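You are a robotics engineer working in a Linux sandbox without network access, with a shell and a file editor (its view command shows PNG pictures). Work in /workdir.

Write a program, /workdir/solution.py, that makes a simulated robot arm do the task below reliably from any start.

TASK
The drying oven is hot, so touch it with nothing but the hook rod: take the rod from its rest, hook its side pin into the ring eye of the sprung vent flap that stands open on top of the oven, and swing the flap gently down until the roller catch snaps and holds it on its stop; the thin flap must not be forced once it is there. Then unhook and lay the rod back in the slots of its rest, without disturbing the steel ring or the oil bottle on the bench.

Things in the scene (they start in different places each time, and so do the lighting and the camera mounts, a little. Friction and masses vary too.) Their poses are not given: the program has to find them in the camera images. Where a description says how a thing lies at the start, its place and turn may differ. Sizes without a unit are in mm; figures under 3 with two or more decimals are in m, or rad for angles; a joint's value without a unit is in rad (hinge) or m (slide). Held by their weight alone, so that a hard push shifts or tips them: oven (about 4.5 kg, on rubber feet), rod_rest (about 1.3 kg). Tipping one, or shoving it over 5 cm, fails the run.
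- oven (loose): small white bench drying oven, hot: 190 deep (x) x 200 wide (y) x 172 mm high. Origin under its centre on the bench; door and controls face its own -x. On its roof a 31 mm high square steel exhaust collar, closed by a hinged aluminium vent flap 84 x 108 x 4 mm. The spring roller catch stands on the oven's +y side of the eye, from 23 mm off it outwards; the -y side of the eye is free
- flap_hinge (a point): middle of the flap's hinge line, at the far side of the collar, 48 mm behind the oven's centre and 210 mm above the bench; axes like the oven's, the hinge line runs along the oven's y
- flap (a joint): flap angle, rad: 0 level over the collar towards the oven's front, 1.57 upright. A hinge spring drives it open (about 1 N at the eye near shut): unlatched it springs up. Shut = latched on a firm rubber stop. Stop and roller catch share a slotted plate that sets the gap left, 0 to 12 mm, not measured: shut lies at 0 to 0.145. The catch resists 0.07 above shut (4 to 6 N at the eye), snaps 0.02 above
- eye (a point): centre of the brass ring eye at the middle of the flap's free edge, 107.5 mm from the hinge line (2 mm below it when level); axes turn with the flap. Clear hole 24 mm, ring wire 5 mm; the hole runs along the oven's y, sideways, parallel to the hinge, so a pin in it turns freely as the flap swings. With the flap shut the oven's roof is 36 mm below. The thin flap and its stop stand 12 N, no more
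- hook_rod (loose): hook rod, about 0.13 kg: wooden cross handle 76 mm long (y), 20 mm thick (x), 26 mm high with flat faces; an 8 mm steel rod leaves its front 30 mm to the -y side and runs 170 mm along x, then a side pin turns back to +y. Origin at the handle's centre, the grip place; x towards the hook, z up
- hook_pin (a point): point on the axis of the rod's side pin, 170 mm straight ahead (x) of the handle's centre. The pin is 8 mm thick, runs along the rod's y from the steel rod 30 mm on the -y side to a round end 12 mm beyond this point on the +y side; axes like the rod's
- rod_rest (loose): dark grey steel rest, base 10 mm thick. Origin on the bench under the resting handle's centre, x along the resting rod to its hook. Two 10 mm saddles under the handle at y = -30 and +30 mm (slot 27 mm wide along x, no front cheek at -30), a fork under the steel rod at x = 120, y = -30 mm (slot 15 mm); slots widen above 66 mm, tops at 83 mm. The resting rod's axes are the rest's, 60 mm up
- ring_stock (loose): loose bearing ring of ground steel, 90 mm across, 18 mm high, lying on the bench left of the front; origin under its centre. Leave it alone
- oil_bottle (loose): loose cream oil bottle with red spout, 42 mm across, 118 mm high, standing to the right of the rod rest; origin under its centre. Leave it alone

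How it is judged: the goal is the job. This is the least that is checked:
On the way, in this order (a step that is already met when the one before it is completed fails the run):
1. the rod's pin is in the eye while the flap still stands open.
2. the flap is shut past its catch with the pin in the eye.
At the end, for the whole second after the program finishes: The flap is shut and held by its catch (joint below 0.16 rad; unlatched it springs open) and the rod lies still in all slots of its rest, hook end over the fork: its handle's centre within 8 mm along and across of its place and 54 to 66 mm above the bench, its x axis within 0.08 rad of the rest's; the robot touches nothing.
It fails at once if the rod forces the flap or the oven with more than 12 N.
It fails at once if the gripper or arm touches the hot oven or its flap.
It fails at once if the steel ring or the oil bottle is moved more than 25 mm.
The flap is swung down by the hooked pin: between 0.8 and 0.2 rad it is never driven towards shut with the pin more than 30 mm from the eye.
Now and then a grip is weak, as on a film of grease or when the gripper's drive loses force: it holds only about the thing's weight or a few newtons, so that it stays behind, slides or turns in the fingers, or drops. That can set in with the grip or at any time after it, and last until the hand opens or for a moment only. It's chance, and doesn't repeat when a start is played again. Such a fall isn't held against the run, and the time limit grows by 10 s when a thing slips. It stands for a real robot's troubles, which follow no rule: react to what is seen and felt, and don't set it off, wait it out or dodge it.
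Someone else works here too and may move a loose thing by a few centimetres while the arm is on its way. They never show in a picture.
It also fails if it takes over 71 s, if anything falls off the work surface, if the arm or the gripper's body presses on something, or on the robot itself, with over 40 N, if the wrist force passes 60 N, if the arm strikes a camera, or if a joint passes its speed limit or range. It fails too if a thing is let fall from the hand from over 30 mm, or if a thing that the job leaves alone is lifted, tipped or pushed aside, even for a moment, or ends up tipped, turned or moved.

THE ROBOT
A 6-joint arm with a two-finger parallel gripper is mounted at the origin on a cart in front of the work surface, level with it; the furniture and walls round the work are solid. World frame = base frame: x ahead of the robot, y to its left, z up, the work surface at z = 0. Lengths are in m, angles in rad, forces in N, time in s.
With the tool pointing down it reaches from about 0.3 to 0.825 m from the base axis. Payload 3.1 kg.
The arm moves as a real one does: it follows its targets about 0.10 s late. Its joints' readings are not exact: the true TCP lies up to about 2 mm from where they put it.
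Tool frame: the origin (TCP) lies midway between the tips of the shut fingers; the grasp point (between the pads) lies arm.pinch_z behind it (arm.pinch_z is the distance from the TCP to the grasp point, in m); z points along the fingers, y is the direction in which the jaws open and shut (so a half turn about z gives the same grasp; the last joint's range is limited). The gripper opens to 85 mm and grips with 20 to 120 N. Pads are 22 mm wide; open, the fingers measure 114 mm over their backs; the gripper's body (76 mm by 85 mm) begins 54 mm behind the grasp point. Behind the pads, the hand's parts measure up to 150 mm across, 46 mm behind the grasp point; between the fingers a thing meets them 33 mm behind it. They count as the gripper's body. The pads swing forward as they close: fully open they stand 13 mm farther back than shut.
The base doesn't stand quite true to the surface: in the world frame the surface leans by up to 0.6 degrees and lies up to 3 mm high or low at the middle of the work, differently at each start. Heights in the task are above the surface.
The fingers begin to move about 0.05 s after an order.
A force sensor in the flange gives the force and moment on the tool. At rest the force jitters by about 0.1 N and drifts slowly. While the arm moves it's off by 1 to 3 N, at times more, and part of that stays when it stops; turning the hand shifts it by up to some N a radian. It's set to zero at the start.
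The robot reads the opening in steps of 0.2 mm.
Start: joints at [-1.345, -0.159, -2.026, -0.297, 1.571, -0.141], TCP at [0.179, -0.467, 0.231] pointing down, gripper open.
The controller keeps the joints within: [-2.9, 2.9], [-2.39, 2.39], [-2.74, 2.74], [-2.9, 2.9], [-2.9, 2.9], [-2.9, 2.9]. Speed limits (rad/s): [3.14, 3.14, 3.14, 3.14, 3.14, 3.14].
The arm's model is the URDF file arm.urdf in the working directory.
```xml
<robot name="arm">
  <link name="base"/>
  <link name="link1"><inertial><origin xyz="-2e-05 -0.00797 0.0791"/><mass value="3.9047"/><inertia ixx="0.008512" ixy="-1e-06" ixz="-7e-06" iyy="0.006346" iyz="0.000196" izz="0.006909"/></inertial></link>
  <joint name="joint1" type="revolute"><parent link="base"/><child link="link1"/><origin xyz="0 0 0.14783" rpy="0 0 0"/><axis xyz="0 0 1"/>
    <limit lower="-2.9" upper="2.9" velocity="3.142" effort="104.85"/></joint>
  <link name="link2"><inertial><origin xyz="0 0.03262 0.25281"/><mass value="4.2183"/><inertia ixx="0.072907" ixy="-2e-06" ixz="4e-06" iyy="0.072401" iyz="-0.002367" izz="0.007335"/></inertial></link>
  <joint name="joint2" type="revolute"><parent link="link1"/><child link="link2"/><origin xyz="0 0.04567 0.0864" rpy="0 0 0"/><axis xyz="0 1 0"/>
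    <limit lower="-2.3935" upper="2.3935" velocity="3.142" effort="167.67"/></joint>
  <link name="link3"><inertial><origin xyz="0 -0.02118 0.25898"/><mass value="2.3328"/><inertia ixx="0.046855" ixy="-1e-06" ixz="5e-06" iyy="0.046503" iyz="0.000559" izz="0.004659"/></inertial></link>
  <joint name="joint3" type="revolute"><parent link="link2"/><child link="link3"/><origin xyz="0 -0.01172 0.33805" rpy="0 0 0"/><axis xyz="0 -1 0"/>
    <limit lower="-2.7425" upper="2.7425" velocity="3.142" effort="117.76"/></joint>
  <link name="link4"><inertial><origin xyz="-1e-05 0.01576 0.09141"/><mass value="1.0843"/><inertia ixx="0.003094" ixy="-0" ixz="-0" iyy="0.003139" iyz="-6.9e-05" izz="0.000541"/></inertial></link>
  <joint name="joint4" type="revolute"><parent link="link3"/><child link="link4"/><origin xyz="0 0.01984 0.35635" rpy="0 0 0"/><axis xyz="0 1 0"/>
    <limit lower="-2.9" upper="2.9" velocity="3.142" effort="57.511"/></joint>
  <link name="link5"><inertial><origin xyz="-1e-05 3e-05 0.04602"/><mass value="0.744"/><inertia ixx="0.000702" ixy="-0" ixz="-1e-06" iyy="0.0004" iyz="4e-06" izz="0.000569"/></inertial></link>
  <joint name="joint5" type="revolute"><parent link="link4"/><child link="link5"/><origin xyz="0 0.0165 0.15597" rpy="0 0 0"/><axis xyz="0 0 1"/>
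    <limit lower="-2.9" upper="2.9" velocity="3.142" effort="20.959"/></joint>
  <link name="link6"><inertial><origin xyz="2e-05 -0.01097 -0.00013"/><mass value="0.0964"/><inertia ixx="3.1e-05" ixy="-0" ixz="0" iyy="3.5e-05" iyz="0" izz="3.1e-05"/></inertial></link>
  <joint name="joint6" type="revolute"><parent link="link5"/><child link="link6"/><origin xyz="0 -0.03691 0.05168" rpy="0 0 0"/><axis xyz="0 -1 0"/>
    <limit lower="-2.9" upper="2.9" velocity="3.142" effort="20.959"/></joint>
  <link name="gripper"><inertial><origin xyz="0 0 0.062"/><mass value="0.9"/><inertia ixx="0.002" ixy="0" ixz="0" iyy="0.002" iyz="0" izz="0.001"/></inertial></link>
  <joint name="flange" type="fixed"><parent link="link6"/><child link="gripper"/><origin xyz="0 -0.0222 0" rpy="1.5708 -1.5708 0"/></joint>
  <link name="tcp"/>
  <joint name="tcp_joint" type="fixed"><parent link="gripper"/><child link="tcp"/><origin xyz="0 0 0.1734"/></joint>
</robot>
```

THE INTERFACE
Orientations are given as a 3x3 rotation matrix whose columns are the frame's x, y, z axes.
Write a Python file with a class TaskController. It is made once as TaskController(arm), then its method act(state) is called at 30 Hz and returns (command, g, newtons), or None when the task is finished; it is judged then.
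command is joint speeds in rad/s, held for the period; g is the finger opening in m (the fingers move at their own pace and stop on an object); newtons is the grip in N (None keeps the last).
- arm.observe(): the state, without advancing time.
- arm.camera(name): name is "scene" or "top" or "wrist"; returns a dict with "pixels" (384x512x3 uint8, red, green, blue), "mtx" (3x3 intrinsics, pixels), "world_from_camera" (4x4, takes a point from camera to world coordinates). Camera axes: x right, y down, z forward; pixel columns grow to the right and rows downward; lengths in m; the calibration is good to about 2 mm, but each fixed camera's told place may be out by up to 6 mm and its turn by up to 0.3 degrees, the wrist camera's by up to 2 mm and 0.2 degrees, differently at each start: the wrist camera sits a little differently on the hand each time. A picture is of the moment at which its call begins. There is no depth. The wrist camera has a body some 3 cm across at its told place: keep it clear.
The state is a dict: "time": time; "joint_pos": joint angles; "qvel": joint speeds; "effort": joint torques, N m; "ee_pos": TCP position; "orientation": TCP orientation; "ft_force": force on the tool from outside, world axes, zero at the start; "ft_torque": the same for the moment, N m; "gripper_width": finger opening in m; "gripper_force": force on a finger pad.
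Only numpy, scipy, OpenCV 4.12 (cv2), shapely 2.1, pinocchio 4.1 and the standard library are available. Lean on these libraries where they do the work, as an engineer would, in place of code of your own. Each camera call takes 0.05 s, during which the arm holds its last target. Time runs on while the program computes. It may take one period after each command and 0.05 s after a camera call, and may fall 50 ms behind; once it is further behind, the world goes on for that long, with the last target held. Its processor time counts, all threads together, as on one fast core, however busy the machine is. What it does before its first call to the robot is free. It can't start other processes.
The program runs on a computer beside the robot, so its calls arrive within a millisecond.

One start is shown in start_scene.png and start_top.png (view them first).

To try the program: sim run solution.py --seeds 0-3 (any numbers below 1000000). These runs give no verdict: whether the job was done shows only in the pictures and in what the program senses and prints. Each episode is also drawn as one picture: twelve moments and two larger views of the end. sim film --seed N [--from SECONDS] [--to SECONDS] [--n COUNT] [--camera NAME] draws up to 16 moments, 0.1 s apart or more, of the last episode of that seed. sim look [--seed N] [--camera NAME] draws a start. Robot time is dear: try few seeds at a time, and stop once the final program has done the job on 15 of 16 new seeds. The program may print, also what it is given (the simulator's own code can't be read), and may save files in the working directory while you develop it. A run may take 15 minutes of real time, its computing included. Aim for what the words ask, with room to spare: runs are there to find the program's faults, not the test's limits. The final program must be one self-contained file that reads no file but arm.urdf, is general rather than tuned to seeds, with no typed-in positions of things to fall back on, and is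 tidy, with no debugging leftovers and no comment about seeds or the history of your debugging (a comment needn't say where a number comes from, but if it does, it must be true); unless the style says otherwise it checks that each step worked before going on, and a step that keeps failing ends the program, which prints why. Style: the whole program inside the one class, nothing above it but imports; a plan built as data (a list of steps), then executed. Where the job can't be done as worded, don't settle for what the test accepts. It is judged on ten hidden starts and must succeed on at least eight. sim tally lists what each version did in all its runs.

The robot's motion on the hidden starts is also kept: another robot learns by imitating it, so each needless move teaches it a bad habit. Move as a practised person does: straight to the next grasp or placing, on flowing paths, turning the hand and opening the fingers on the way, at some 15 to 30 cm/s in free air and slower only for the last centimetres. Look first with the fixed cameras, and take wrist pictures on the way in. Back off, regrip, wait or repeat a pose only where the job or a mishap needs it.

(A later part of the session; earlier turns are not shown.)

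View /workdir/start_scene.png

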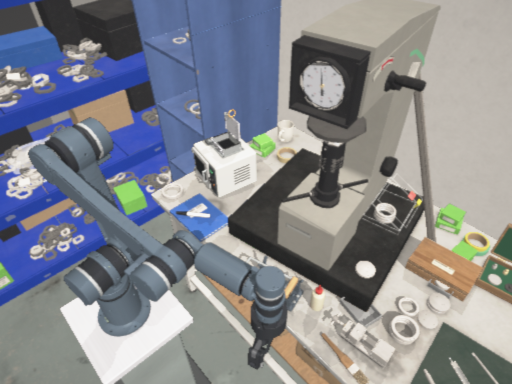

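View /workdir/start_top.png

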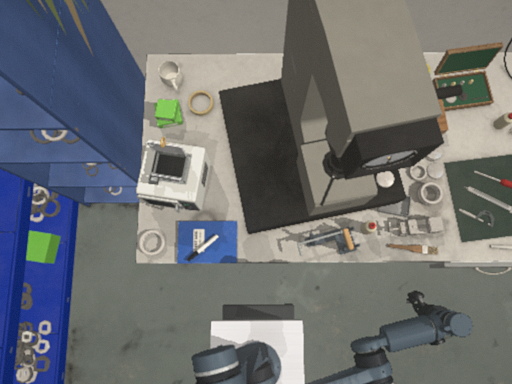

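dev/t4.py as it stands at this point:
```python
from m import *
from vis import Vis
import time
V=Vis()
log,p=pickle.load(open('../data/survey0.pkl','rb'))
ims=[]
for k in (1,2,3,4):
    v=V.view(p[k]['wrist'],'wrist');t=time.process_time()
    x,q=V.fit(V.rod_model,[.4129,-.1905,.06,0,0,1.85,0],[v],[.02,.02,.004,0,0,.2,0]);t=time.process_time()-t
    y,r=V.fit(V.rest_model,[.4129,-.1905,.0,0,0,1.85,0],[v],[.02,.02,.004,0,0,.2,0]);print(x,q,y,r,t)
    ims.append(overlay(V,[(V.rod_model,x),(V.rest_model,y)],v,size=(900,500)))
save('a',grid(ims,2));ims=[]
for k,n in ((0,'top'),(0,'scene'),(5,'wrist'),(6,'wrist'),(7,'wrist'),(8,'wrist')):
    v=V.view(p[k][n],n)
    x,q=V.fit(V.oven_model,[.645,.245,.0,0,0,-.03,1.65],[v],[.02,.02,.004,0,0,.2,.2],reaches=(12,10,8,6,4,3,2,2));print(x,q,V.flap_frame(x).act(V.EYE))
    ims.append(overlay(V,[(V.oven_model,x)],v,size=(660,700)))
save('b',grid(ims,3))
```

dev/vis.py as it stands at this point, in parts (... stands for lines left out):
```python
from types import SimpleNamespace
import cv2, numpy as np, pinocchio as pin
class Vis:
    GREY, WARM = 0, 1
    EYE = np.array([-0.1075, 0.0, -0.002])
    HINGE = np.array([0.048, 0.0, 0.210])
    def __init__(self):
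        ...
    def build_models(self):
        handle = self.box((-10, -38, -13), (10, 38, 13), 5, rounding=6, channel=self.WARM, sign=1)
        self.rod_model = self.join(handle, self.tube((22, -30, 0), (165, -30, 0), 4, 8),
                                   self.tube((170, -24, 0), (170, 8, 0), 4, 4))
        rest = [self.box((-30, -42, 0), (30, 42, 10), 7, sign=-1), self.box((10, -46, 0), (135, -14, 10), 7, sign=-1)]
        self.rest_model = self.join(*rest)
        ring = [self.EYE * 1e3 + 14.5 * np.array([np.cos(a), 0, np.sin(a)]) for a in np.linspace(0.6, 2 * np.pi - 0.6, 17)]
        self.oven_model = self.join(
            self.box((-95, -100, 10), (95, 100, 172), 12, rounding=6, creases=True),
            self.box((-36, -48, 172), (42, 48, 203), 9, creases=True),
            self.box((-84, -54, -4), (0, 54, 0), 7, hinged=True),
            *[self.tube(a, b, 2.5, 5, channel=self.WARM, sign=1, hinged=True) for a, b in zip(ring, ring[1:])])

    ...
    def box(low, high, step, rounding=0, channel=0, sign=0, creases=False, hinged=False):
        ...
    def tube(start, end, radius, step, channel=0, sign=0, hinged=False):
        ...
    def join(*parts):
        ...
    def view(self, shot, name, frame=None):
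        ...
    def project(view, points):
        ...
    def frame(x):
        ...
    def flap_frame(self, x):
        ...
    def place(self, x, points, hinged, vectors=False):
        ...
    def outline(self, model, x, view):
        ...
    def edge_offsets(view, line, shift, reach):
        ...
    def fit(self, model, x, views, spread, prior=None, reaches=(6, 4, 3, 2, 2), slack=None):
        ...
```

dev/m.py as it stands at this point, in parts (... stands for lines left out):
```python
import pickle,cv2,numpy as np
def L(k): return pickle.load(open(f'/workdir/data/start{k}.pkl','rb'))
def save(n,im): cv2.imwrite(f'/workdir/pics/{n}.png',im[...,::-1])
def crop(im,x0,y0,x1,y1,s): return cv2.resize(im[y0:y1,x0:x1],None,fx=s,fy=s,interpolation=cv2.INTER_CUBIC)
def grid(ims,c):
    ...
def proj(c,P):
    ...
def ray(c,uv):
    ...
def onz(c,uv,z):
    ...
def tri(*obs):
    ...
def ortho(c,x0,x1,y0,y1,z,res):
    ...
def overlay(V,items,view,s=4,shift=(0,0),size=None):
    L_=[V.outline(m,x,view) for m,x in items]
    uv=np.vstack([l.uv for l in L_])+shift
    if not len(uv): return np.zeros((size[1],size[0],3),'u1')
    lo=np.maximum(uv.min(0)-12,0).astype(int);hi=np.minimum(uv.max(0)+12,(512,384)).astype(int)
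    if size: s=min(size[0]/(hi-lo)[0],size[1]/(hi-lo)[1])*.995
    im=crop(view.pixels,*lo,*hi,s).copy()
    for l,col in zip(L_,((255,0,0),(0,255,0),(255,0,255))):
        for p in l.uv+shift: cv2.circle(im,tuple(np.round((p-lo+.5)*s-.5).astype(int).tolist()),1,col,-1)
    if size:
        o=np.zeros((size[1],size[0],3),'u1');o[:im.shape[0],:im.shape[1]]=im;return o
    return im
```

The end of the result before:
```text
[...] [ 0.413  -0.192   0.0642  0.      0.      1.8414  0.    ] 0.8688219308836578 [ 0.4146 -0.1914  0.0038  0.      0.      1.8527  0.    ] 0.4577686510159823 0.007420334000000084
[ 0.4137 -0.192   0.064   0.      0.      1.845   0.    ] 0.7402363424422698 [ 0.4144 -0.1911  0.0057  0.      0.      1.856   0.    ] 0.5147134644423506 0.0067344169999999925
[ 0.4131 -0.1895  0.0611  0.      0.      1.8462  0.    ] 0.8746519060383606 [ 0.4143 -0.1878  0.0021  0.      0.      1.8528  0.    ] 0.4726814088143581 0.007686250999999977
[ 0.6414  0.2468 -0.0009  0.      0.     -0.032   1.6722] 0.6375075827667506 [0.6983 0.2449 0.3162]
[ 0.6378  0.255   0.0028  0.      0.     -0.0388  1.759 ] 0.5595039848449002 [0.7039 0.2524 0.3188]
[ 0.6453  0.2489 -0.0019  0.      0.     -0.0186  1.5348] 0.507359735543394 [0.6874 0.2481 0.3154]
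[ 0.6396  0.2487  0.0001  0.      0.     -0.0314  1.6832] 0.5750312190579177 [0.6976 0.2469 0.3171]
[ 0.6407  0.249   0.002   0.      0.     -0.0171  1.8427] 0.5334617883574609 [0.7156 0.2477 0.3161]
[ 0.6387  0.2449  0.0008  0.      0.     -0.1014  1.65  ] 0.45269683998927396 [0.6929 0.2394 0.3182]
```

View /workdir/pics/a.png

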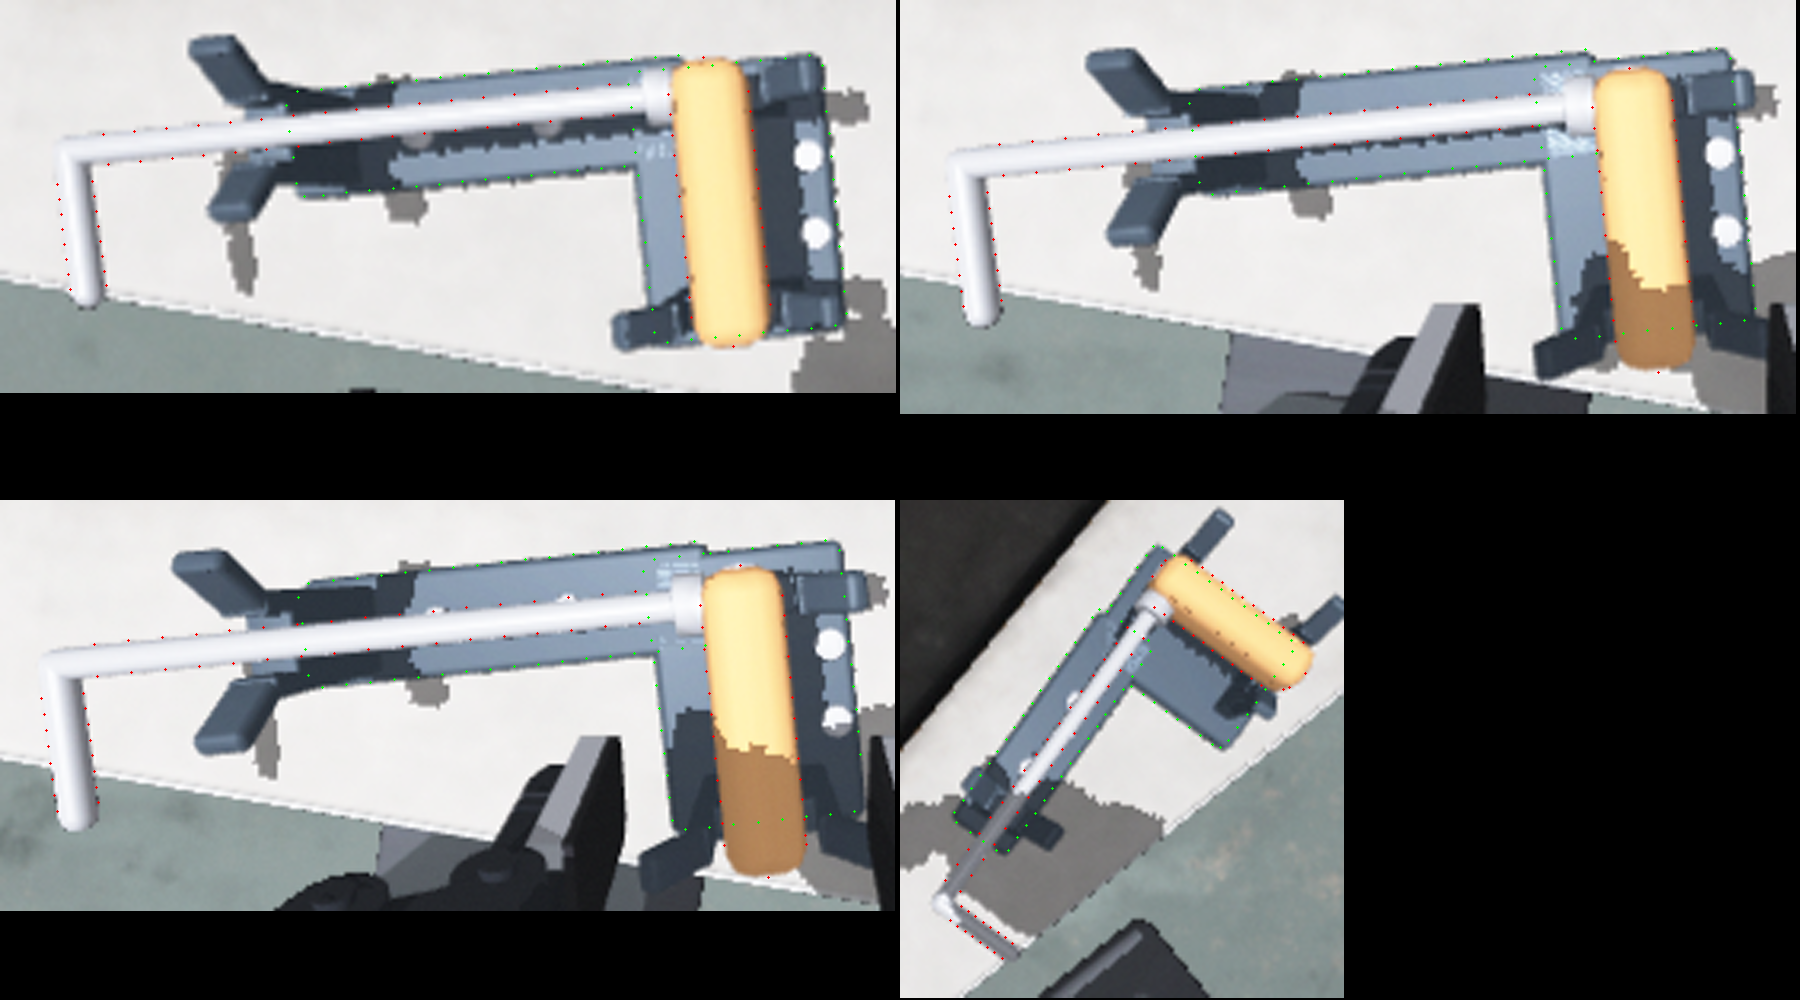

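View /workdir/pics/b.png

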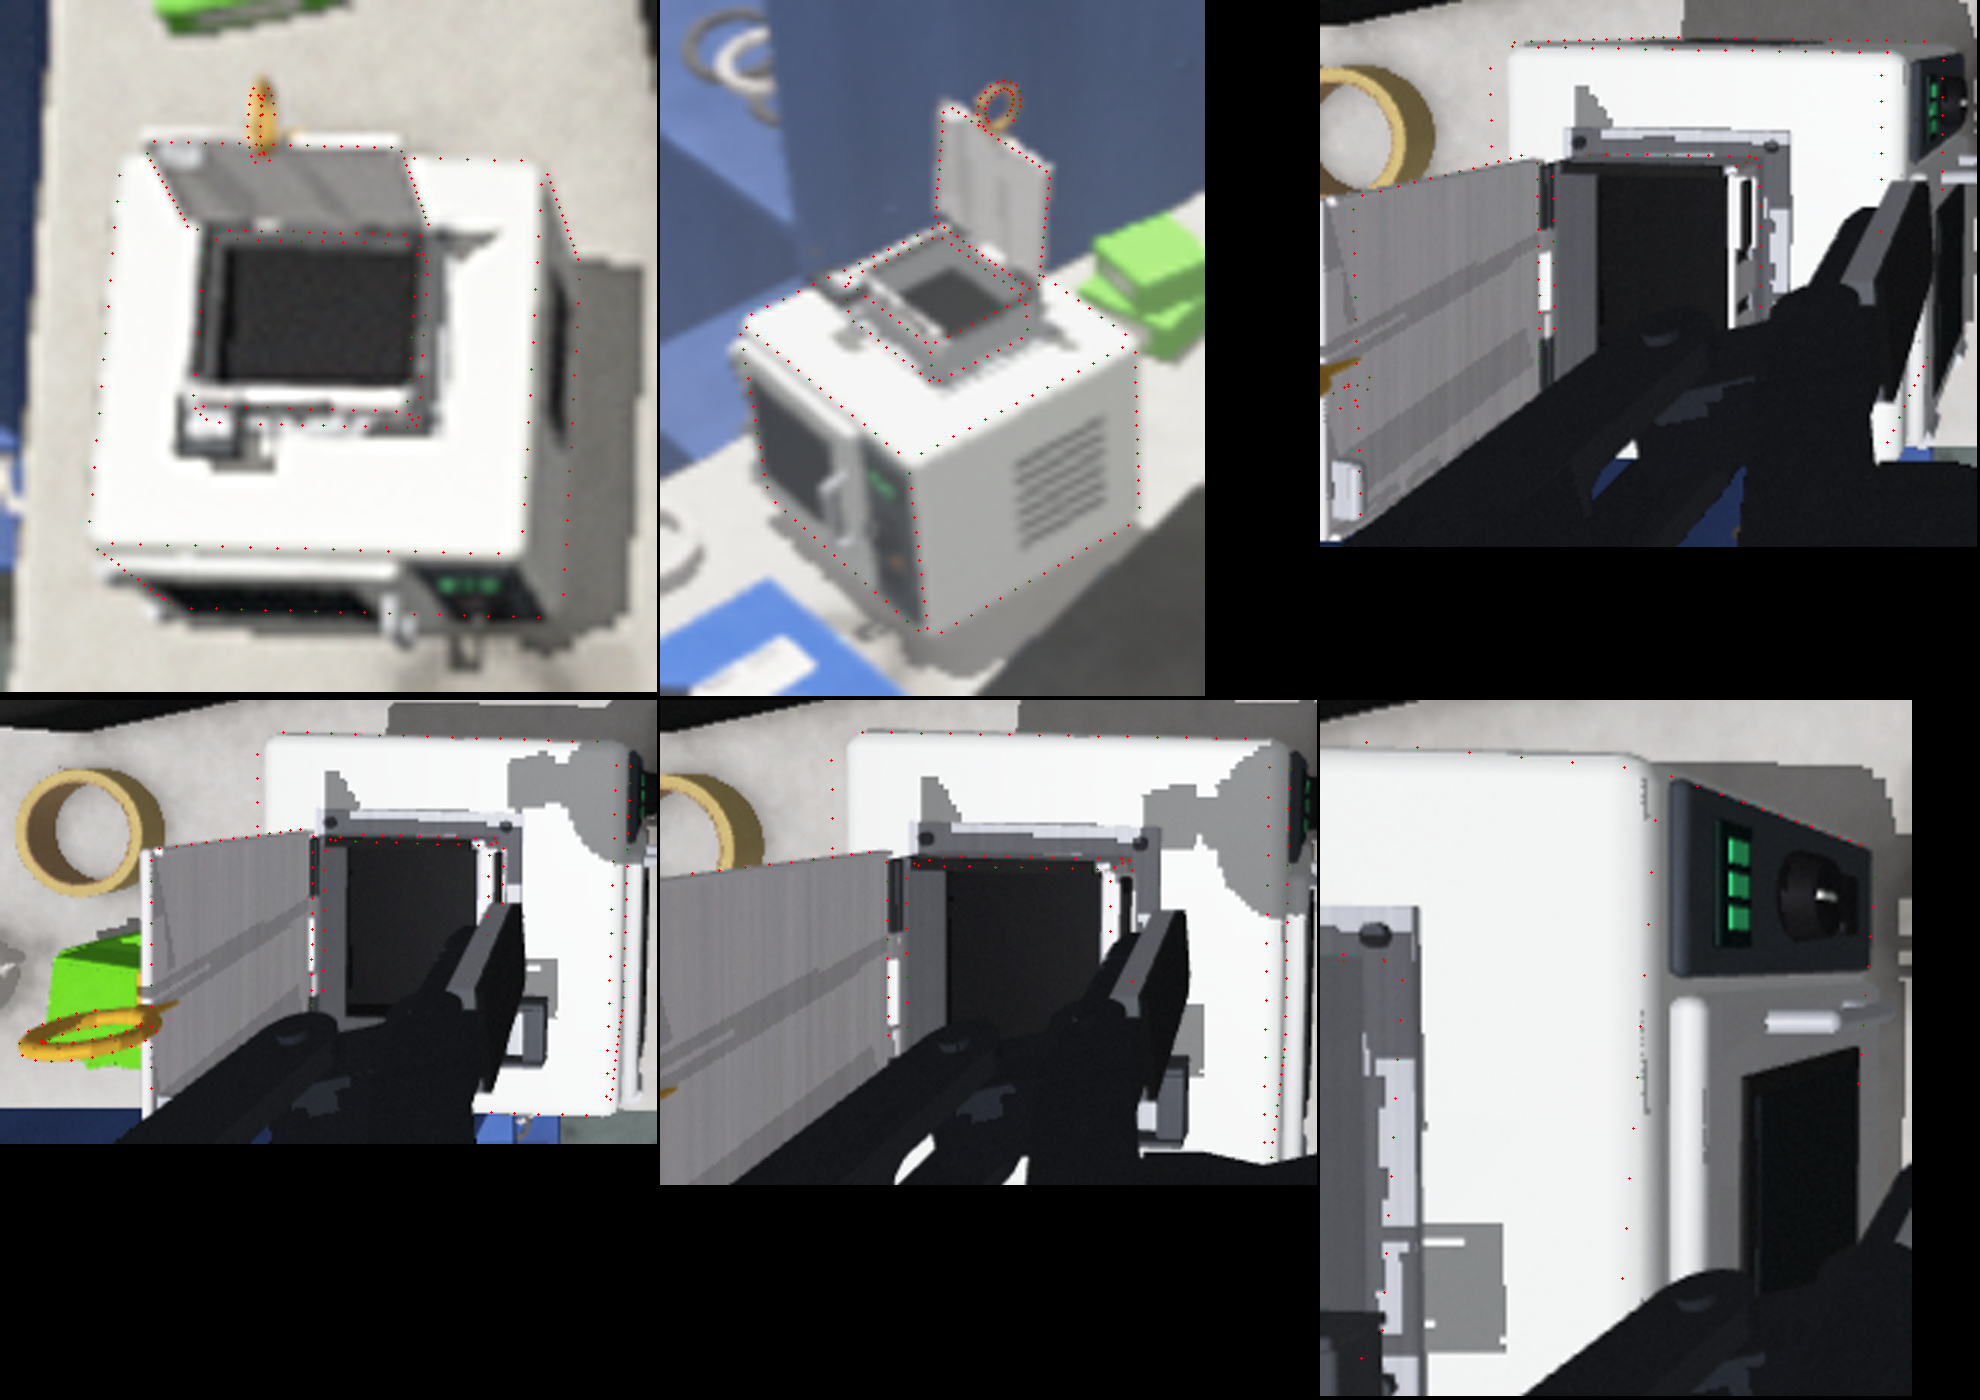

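```bash
cd /workdir/dev; cat >> m.py <<'E'
def loc(c,F,xr,yr,z,res):
    o,R=F.translation,F.rotation
    Y,X=np.meshgrid(np.arange(yr[1],yr[0],-res),np.arange(*xr,res),indexing='ij')
    uv=proj(c,np.stack([X.ravel(),Y.ravel(),np.full(X.size,z)],1)@R.T+o).astype('f4').reshape(*X.shape,2)
    im=cv2.remap(c['pixels'],uv[...,0],uv[...,1],cv2.INTER_CUBIC)
    for x in np.arange(xr[0],xr[1],.01): im[::4,int(round((x-xr[0])/res))%im.shape[1]]=(255,0,0) if abs(x)>1e-6 else (0,200,0)
    for y in np.arange(yr[0],yr[1],.01): im[int(round((yr[1]-y)/res))%im.shape[0],::4]=(255,0,0) if abs(y)>1e-6 else (0,200,0)
    return im
E
cat > t5.py <<'E'
from m import *
from vis import Vis
V=Vis()
log,p=pickle.load(open('../data/survey0.pkl','rb'))
x=np.array([.6396,.2487,0.0001,0,0,-.0314,1.683])
save('a',grid([loc(p[k]['wrist'],V.frame(x),(-.12,.11),(-.11,.11),z,.00035) for z in (.172,.203) for k in (5,6,7)],3))
save('b',grid([loc(p[k]['wrist'],V.flap_frame(x),(-.13,.02),(-.07,.07),z,.00025) for z in (-.004,) for k in (5,6,7)],3))
E
python3 t5.py
```

View /workdir/pics/a.png

View /workdir/pics/b.png

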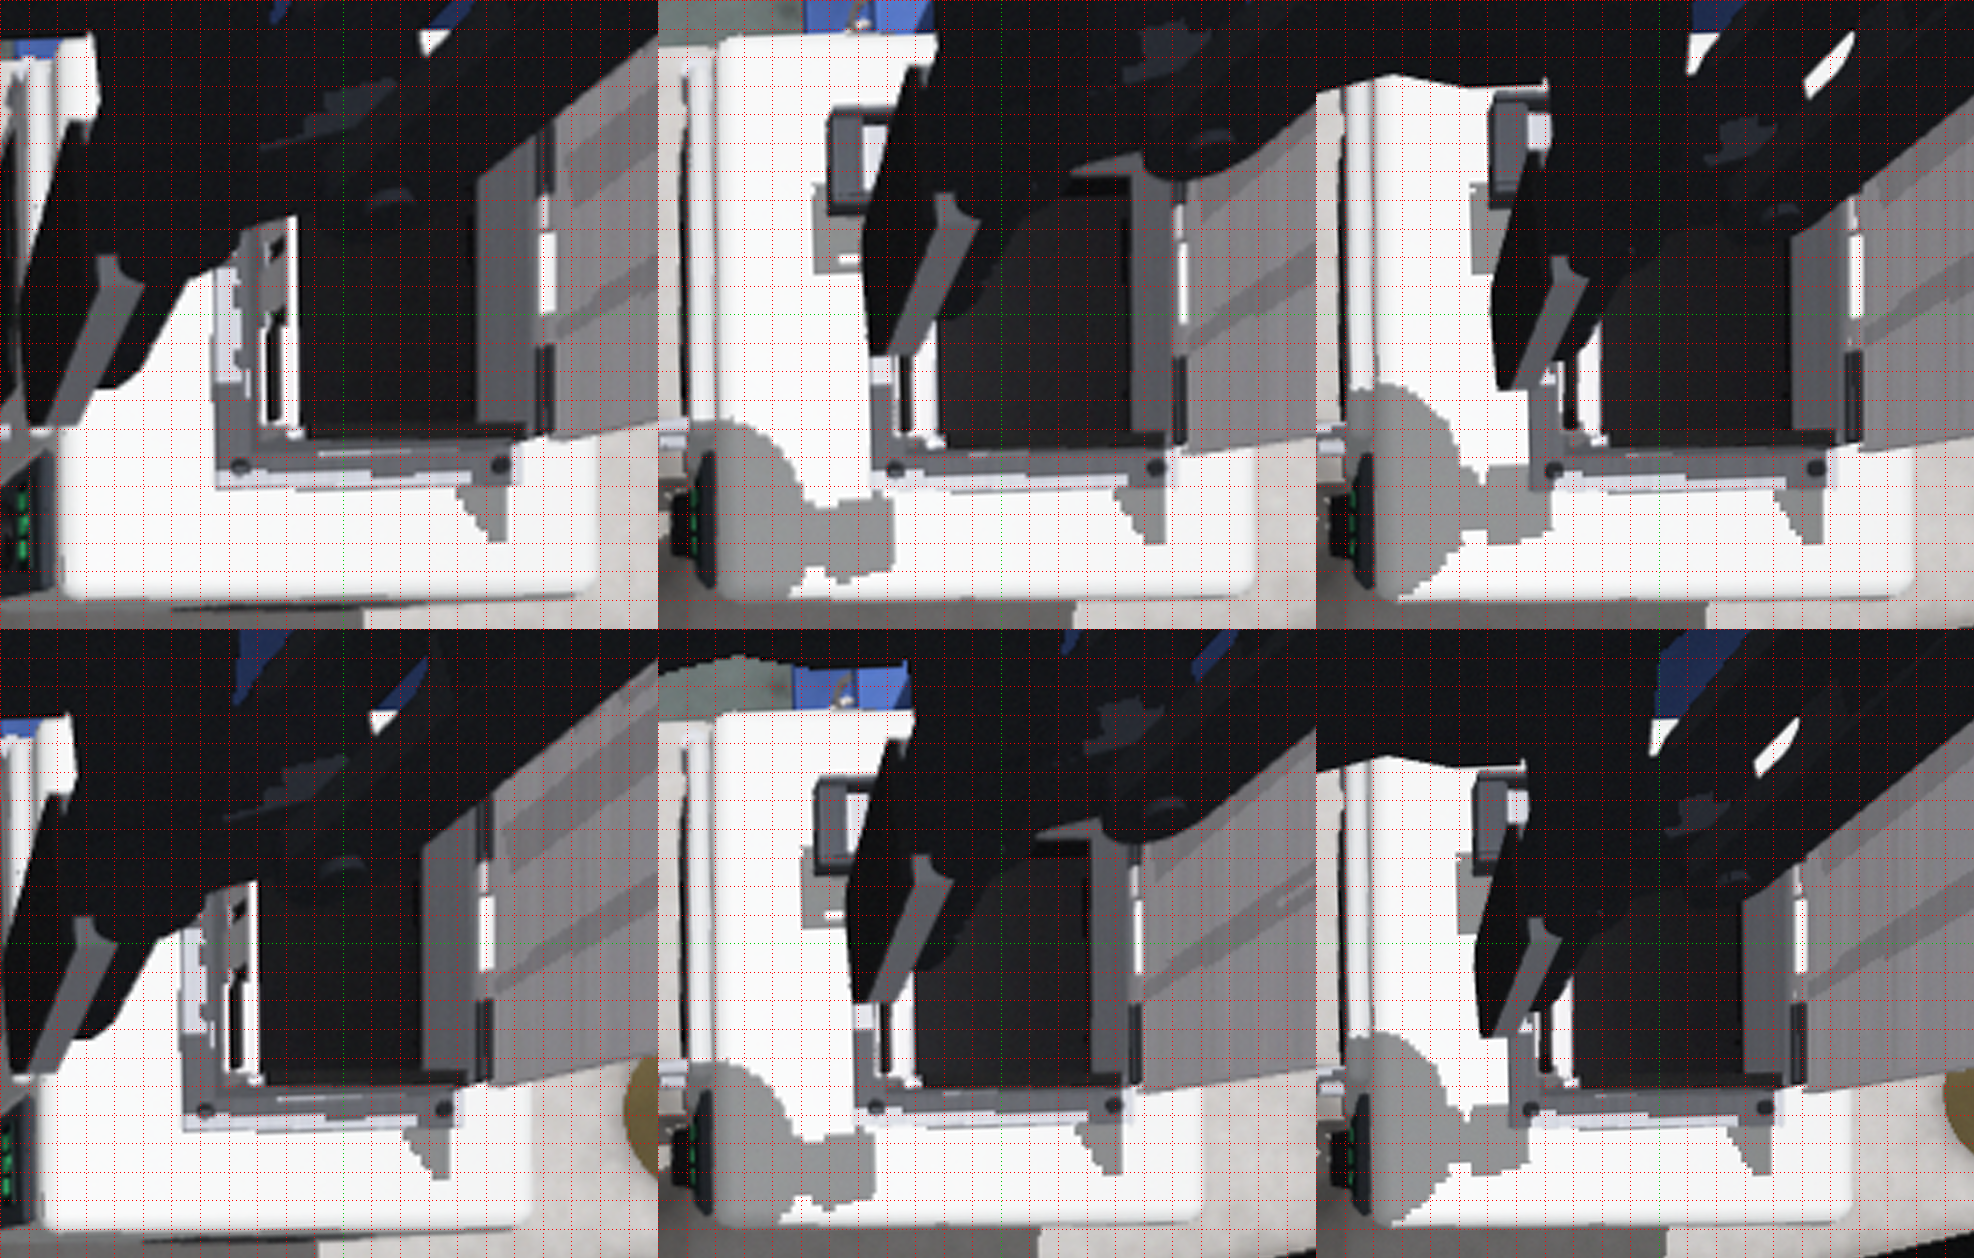

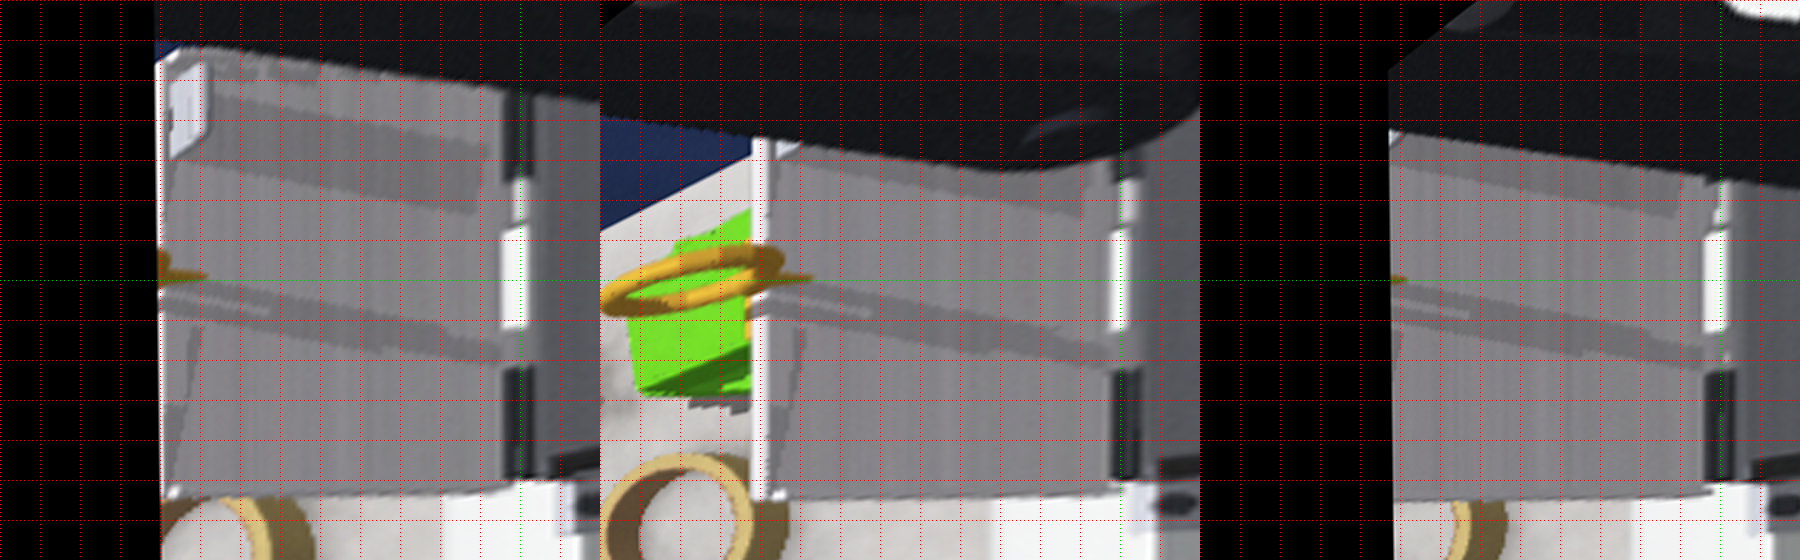

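```bash
cd /workdir/dev; python3 - <<'E'
s=open('vis.py').read()
s=s.replace("""            self.box((-36, -48, 172), (42, 48, 203), 9, creases=True),
            self.box((-84, -54, -4), (0, 54, 0), 7, hinged=True),
""","""            self.box((-40, -60, 172), (64, 60, 174), 9, sign=-1),
            self.tube((48, -50, 210), (48, -23, 210), 3, 6, sign=-1),
            self.tube((48, 25, 210), (48, 50, 210), 3, 6, sign=-1),
            self.box((-88, -54, -4), (-4, 54, 0), 7, hinged=True, creases=True),
""")
open('vis.py','w').write(s)
E
cat > t4.py <<'E'
from m import *
from vis import Vis
V=Vis()
log,p=pickle.load(open('../data/survey0.pkl','rb'))
ims=[]
for k,n in ((0,'top'),(0,'scene'),(5,'wrist'),(6,'wrist'),(7,'wrist'),(8,'wrist')):
    v=V.view(p[k][n],n)
    x,q=V.fit(V.oven_model,[.6356,.2487,.0,0,0,-.025,1.71],[v],[.02,.02,.004,0,0,.2,.2],reaches=(4,3,2,2,2));print(x,q,V.flap_frame(x).act(V.EYE))
    ims.append(overlay(V,[(V.oven_model,x)],v,size=(900,900)))
    if n=='wrist':
      l=V.outline(V.oven_model,x,v);e,t=V.edge_offsets(v,l,0,4)
      if k==6:
        for a,b,c,d in zip(l.point*1e3,l.normal,e,t): print(a.round(0),b.round(1),c.round(1),d.round(1))
save('b',grid(ims[:4],2))
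E
python3 t4.py; sed -i 's/tuple(np.round((p-lo+.5)\*s-.5).astype(int).tolist()),1,/tuple(np.round((p-lo+.5)*s-.5).astype(int).tolist()),2,/' m.py; python3 t4.py >/dev/null
```

View /workdir/pics/b.png

```text
[ 0.6379  0.246   0.0001  0.      0.     -0.0255  1.7212] 0.6563116679416119 [0.7001 0.2445 0.3167]
[ 0.6386  0.2552  0.0034  0.      0.     -0.0321  1.7733] 0.6163087162959332 [0.7062 0.253  0.3191]
[ 0.6356  0.2483 -0.0015  0.      0.     -0.0121  1.7539] 0.5691277831606637 [0.7012 0.2475 0.3146]
[ 0.6343  0.2478  0.0028  0.      0.     -0.0269  1.7221] 0.6087197615114085 [0.6965 0.2461 0.3194]
[-83.  99. 169.] [-0.  1.] -0.1 1.0
[-70.  99. 169.] [-0.  1.] 0.1 1.0
[-57.  99. 169.] [-0.  1.] 0.5 1.0
[-44.  99. 169.] [-0.  1.] -0.1 1.0
[-32.  99. 169.] [-0.  1.] -0.0 1.0
[ -83. -100.  166.] [ 0. -1.] -0.6 0.7
[ -70. -100.  166.] [ 0. -1.] -1.1 0.9
[ -57. -100.  166.] [ 0. -1.] -1.9 1.0
[ -44. -100.  166.] [ 0. -1.] -1.1 1.0
[ -32. -100.  166.] [ 0. -1.] -1.0 1.0
[ -19. -100.  166.] [ 0. -1.] -1.0 1.0
[  -6. -100.  166.] [ 0. -1.] -1.9 1.0
[   6. -100.  166.] [ 0. -1.] -1.3 1.0
[  19. -100.  166.] [ 0. -1.] -1.3 1.0
[  32. -100.  166.] [ 0. -1.] -1.7 1.0
[  44. -100.  166.] [ 0. -1.] 0.1 0.9
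[  57. -100.  166.] [ 0. -1.] -0.2 0.8
[  70. -100.  166.] [ 0. -1.] -0.3 0.8
[  83. -100.  166.] [ 0. -1.] -2.1 1.0
[ 94. -88. 169.] [-1. -0.] -0.6 0.7
[ 94. -75. 169.] [-1. -0.] -0.5 0.7
[ 94. -63. 169.] [-1. -0.] -0.8 0.7
[ 94. -50. 169.] [-1. -0.] -0.8 0.7
[-93. -88. 170.] [1. 0.] 1.3 1.0
[-93. -75. 170.] [1. 0.] 1.3 1.0
[-93. -63. 170.] [1. 0.] 1.1 1.0
[-93. -50. 170.] [1. 0.] 1.1 1.0
[-93. -38. 170.] [1. 0.] -3.5 0.8
[-93. -25. 170.] [1. 0.] -0.3 1.0
[-93. -13. 170.] [1. 0.] -0.2 1.0
[-93.   0. 170.] [1. 0.] -0.1 1.0
[-93.  13. 170.] [1. 0.] -0.0 1.0
[-93.  25. 170.] [1. 0.] 0.3 1.0
[-93.  38. 170.] [1. 0.] 0.0 1.0
[-93.  50. 170.] [1. 0.] 0.0 1.0
[-93.  63. 170.] [1. 0.] 0.0 1.0
[-93.  75. 170.] [1. 0.] 0.3 1.0
[-93.  88. 170.] [1. 0.] 0.2 1.0
[-95. -88.  16.] [1. 0.] -3.1 1.0
[-95. -75.  16.] [1. 0.] -3.0 1.0
[-95. -63.  16.] [1. 0.] -3.3 1.0
[-95. -50.  16.] [1. 0.] -3.4 1.0
[-95. -38.  16.] [1. 0.] 1.5 1.0
[-95. -25.  16.] [1. 0.] -2.6 0.4
[-95. -13.  16.] [1. 0.] 2.9 1.0
[-95.   0.  16.] [1. 0.] -2.5 1.0
[-95.  13.  16.] [1. 0.] -2.4 1.0
[-95.  25.  16.] [1. 0.] -2.4 1.0
[-95.  38.  16.] [1. 0.] -2.2 1.0
[-95.  50.  16.] [1. 0.] -2.1 1.0
[-95.  63.  16.] [1. 0.] -2.8 1.0
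[-95.  75.  16.] [1. 0.] -2.4 1.0
[-95.  88.  16.] [1. 0.] -2.3 1.0
[-95.  95.  22.] [1.  0.1] -2.2 1.0
[-95.  95.  35.] [1.  0.1] -1.9 1.0
[-95.  95.  47.] [1.  0.1] -1.7 1.0
[-95.  95.  60.] [1.  0.1] -1.4 1.0
[-95.  95.  72.] [1.  0.1] -1.2 1.0
[-95.  95.  85.] [1.  0.1] -0.9 1.0
[-95.  95.  97.] [1.  0.1] -0.5 1.0
[-95.  95. 110.] [1.  0.1] -0.3 1.0
[-95.  95. 122.] [1.  0.1] 0.0 1.0
[-95.  95. 135.] [1.  0.1] -0.1 1.0
[-95.  95. 147.] [1.  0.1] 0.2 1.0
[-95.  95. 160.] [1.  0.1] 0.5 1.0
[-35. -60. 172.] [ 0. -1.] -3.1 1.0
[-26. -60. 172.] [ 0. -1.] 0.3 0.5
[-16. -60. 172.] [ 0. -1.] 0.7 0.8
[ -7. -60. 172.] [ 0. -1.] 1.6 1.0
[  3. -60. 172.] [ 0. -1.] 1.5 1.0
[ 12. -60. 172.] [ 0. -1.] 1.1 1.0
[ 21. -60. 172.] [ 0. -1.] 1.0 1.0
[ 31. -60. 172.] [ 0. -1.] 0.8 1.0
[ 40. -60. 172.] [ 0. -1.] 0.6 1.0
[ 50. -60. 172.] [ 0. -1.] 0.3 0.7
[ 59. -60. 172.] [ 0. -1.] 0.1 0.8
[ 64. -55. 174.] [-1. -0.] -3.0 1.0
[ 64. -46. 174.] [-1. -0.] -0.9 0.8
[ 64. -37. 174.] [-1. -0.] 3.0 1.0
[ 64. -28. 174.] [-1. -0.] 2.9 1.0
[ 64. -18. 174.] [-1. -0.] 2.9 1.0
[ 64.  -9. 174.] [-1. -0.] -1.0 0.7
[ 64.   0. 174.] [-1. -0.] 0.8 1.0
[ 64.   9. 174.] [-1. -0.] 0.8 1.0
[ 64.  18. 174.] [-1. -0.] 0.7 1.0
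[ 64.  28. 174.] [-1. -0.] -0.3 1.0
[ 64.  37. 174.] [-1. -0.] 0.3 1.0
[-40. -55. 172.] [1. 0.] -3.2 1.0
[-40. -46. 172.] [1. 0.] 1.0 1.0
[-40. -37. 172.] [1. 0.] 1.0 1.0
[-40. -28. 172.] [1. 0.] 1.1 1.0
[-40. -18. 172.] [1. 0.] 1.5 1.0
[ 45. -47. 209.] [1. 0.] -0.2 1.0
[ 45. -40. 209.] [1. 0.] -0.1 1.0
[ 45. -33. 209.] [1. 0.] -0.1 0.9
[ 45. -26. 209.] [1. 0.] -0.1 0.9
[ 45.  28. 209.] [1. 0.] -0.0 0.7
[-84. -54.   0.] [-0.1 -1. ] -0.2 1.0
[-78. -54.   0.] [-0.1 -1. ] 0.0 0.9
[-70. -54.   0.] [-0.1 -1. ] 0.1 1.0
[-64. -54.   0.] [-0.1 -1. ] 0.1 1.0
[-56. -54.   0.] [-0.1 -1. ] 0.3 1.0
[-50. -54.   0.] [-0.1 -1. ] -0.3 1.0
[-42. -54.   0.] [-0.1 -1. ] 0.0 1.0
[-36. -54.   0.] [-0.1 -1. ] -0.1 1.0
[-28. -54.   0.] [-0.1 -1. ] -0.3 1.0
[-22. -54.   0.] [-0.1 -1. ] -0.2 1.0
[-14. -54.   0.] [-0.1 -1. ] -0.5 1.0
[ -8. -54.   0.] [-0.1 -1. ] -0.2 1.0
[-84. -54.  -4.] [-0.1 -1. ] 0.8 1.0
[-78. -54.  -4.] [-0.1 -1. ] 1.0 1.0
[-70. -54.  -4.] [-0.1 -1. ] 1.0 1.0
[-64. -54.  -4.] [-0.1 -1. ] 0.5 1.0
[-56. -54.  -4.] [-0.1 -1. ] 0.6 1.0
[-50. -54.  -4.] [-0.1 -1. ] 0.8 1.0
[-42. -54.  -4.] [-0.1 -1. ] 0.3 1.0
[-36. -54.  -4.] [-0.1 -1. ] 0.5 1.0
[-28. -54.  -4.] [-0.1 -1. ] 0.1 1.0
[-22. -54.  -4.] [-0.1 -1. ] 0.3 1.0
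[-14. -54.  -4.] [-0.1 -1. ] 0.2 1.0
[ -8. -54.  -4.] [-0.1 -1. ] -0.1 1.0
[-88. -50.   0.] [-1.  0.] 0.3 1.0
[-88. -43.   0.] [-1.  0.] 0.3 1.0
[-88. -36.   0.] [-1.  0.] -0.4 1.0
[-88. -29.   0.] [-1.  0.] -0.1 1.0
[-88. -22.   0.] [-1.  0.] 0.0 1.0
[-88. -14.   0.] [-1.  0.] 0.0 1.0
[-88.  -7.   0.] [-1.  0.] -0.0 0.9
[-88.   0.   0.] [-1.  0.] 2.4 0.6
[-88.   7.   0.] [-1.  0.] -0.1 0.3
[-88.  14.   0.] [-1.  0.] 0.1 1.0
[-88.  22.   0.] [-1.  0.] 0.0 0.9
[-88.  29.   0.] [-1.  0.] 0.1 0.8
[ -4. -50.  -4.] [1. 0.] -1.2 0.7
[ -4. -43.  -4.] [1. 0.] -2.2 1.0
[ -4. -36.  -4.] [1. 0.] -2.1 1.0
[ -4. -29.  -4.] [1. 0.] -2.1 1.0
[ -4. -22.  -4.] [1. 0.] 1.8 0.6
[ -4. -14.  -4.] [1. 0.] 0.1 0.8
[-4. -7. -4.] [1. 0.] 0.0 1.0
[-4.  0. -4.] [1. 0.] 0.0 1.0
[-4.  7. -4.] [1. 0.] 0.0 1.0
[-4. 14. -4.] [1. 0.] 1.1 1.0
[-4. 22. -4.] [1. 0.] 0.9 1.0
[-88. -50.  -4.] [-1.  0.] 0.4 1.0
[-88. -43.  -4.] [-1.  0.] -0.1 1.0
[-88. -36.  -4.] [-1.  0.] -0.1 1.0
[-88. -29.  -4.] [-1.  0.] 0.0 1.0
[-88. -22.  -4.] [-1.  0.] 0.0 1.0
[-88. -14.  -4.] [-1.  0.] 0.1 1.0
[-88.  -7.  -4.] [-1.  0.] 0.9 0.4
[-88.   0.  -4.] [-1.  0.] -3.0 0.7
[-88.   7.  -4.] [-1.  0.] -1.9 0.9
[-88.  14.  -4.] [-1.  0.] 0.2 1.0
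[-88.  22.  -4.] [-1.  0.] 0.3 1.0
[-88.  29.  -4.] [-1.  0.] 0.4 1.0
[-97.  -2.   8.] [-0.1 -1. ] 0.3 1.0
[-98.   2.   7.] [0.1 1. ] 0.3 1.0
[-100.   -2.   11.] [-0.2 -1. ] -0.2 1.0
[-101.    2.   10.] [0.2 1. ] 0.2 1.0
[-105.   -2.   13.] [-0.3 -1. ] -0.3 1.0
[-105.    2.   11.] [0.3 1. ] 0.4 1.0
[-110.   -2.   13.] [-0.4 -0.9] -0.3 1.0
[-109.    2.   11.] [0.4 0.9] 0.1 1.0
[-115.   -2.   12.] [-0.5 -0.8] -0.4 1.0
[-113.    2.    9.] [0.6 0.8] -3.9 0.0
[-119.   -1.   10.] [-0.9 -0.5] -0.7 1.0
[-116.    1.    7.] [0.9 0.4] -4.2 0.0
[-122.    1.    6.] [-0.7  0.7] -1.3 1.0
[-118.   -1.    4.] [ 0.7 -0.7] -2.7 0.9
[-123.    2.    0.] [-0.2  1. ] -0.9 1.0
[-120.   -2.    0.] [ 0.2 -1. ] -1.2 1.0
[-123.    2.   -4.] [-0.  1.] -0.2 1.0
[-121.   -2.   -4.] [ 0. -1.] 0.4 1.0
[-121.    2.   -9.] [0.1 1. ] -0.5 1.0
[-119.   -2.   -8.] [-0.1 -1. ] 0.4 1.0
[-118.    2.  -13.] [0.2 1. ] 0.3 1.0
[-117.   -2.  -12.] [-0.2 -1. ] 0.4 1.0
[-114.    2.  -16.] [0.3 1. ] 0.4 1.0
[-113.   -2.  -14.] [-0.2 -1. ] 0.0 1.0
[-110.    2.  -17.] [0.4 0.9] 0.5 1.0
[-109.   -2.  -15.] [-0.3 -0.9] -0.0 1.0
[-105.    2.  -17.] [0.5 0.9] 0.5 1.0
[-105.   -2.  -15.] [-0.5 -0.9] -1.0 1.0
[-100.    2.  -16.] [0.7 0.7] 0.9 1.0
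[-102.   -2.  -13.] [-0.7 -0.7] -3.8 0.0
[-95.  -0. -14.] [ 1.  -0.1] 1.6 1.0
[-99.   0. -10.] [-1.  0.] 2.6 1.0
[ 0.6338  0.2482  0.0014  0.      0.     -0.0374  1.7989] 0.4942624235557182 [0.7041 0.2456 0.3165]
[ 0.6348  0.249   0.0015  0.      0.     -0.0301  1.71  ] 0.46084552998680445 [0.6958 0.2472 0.3182]
```

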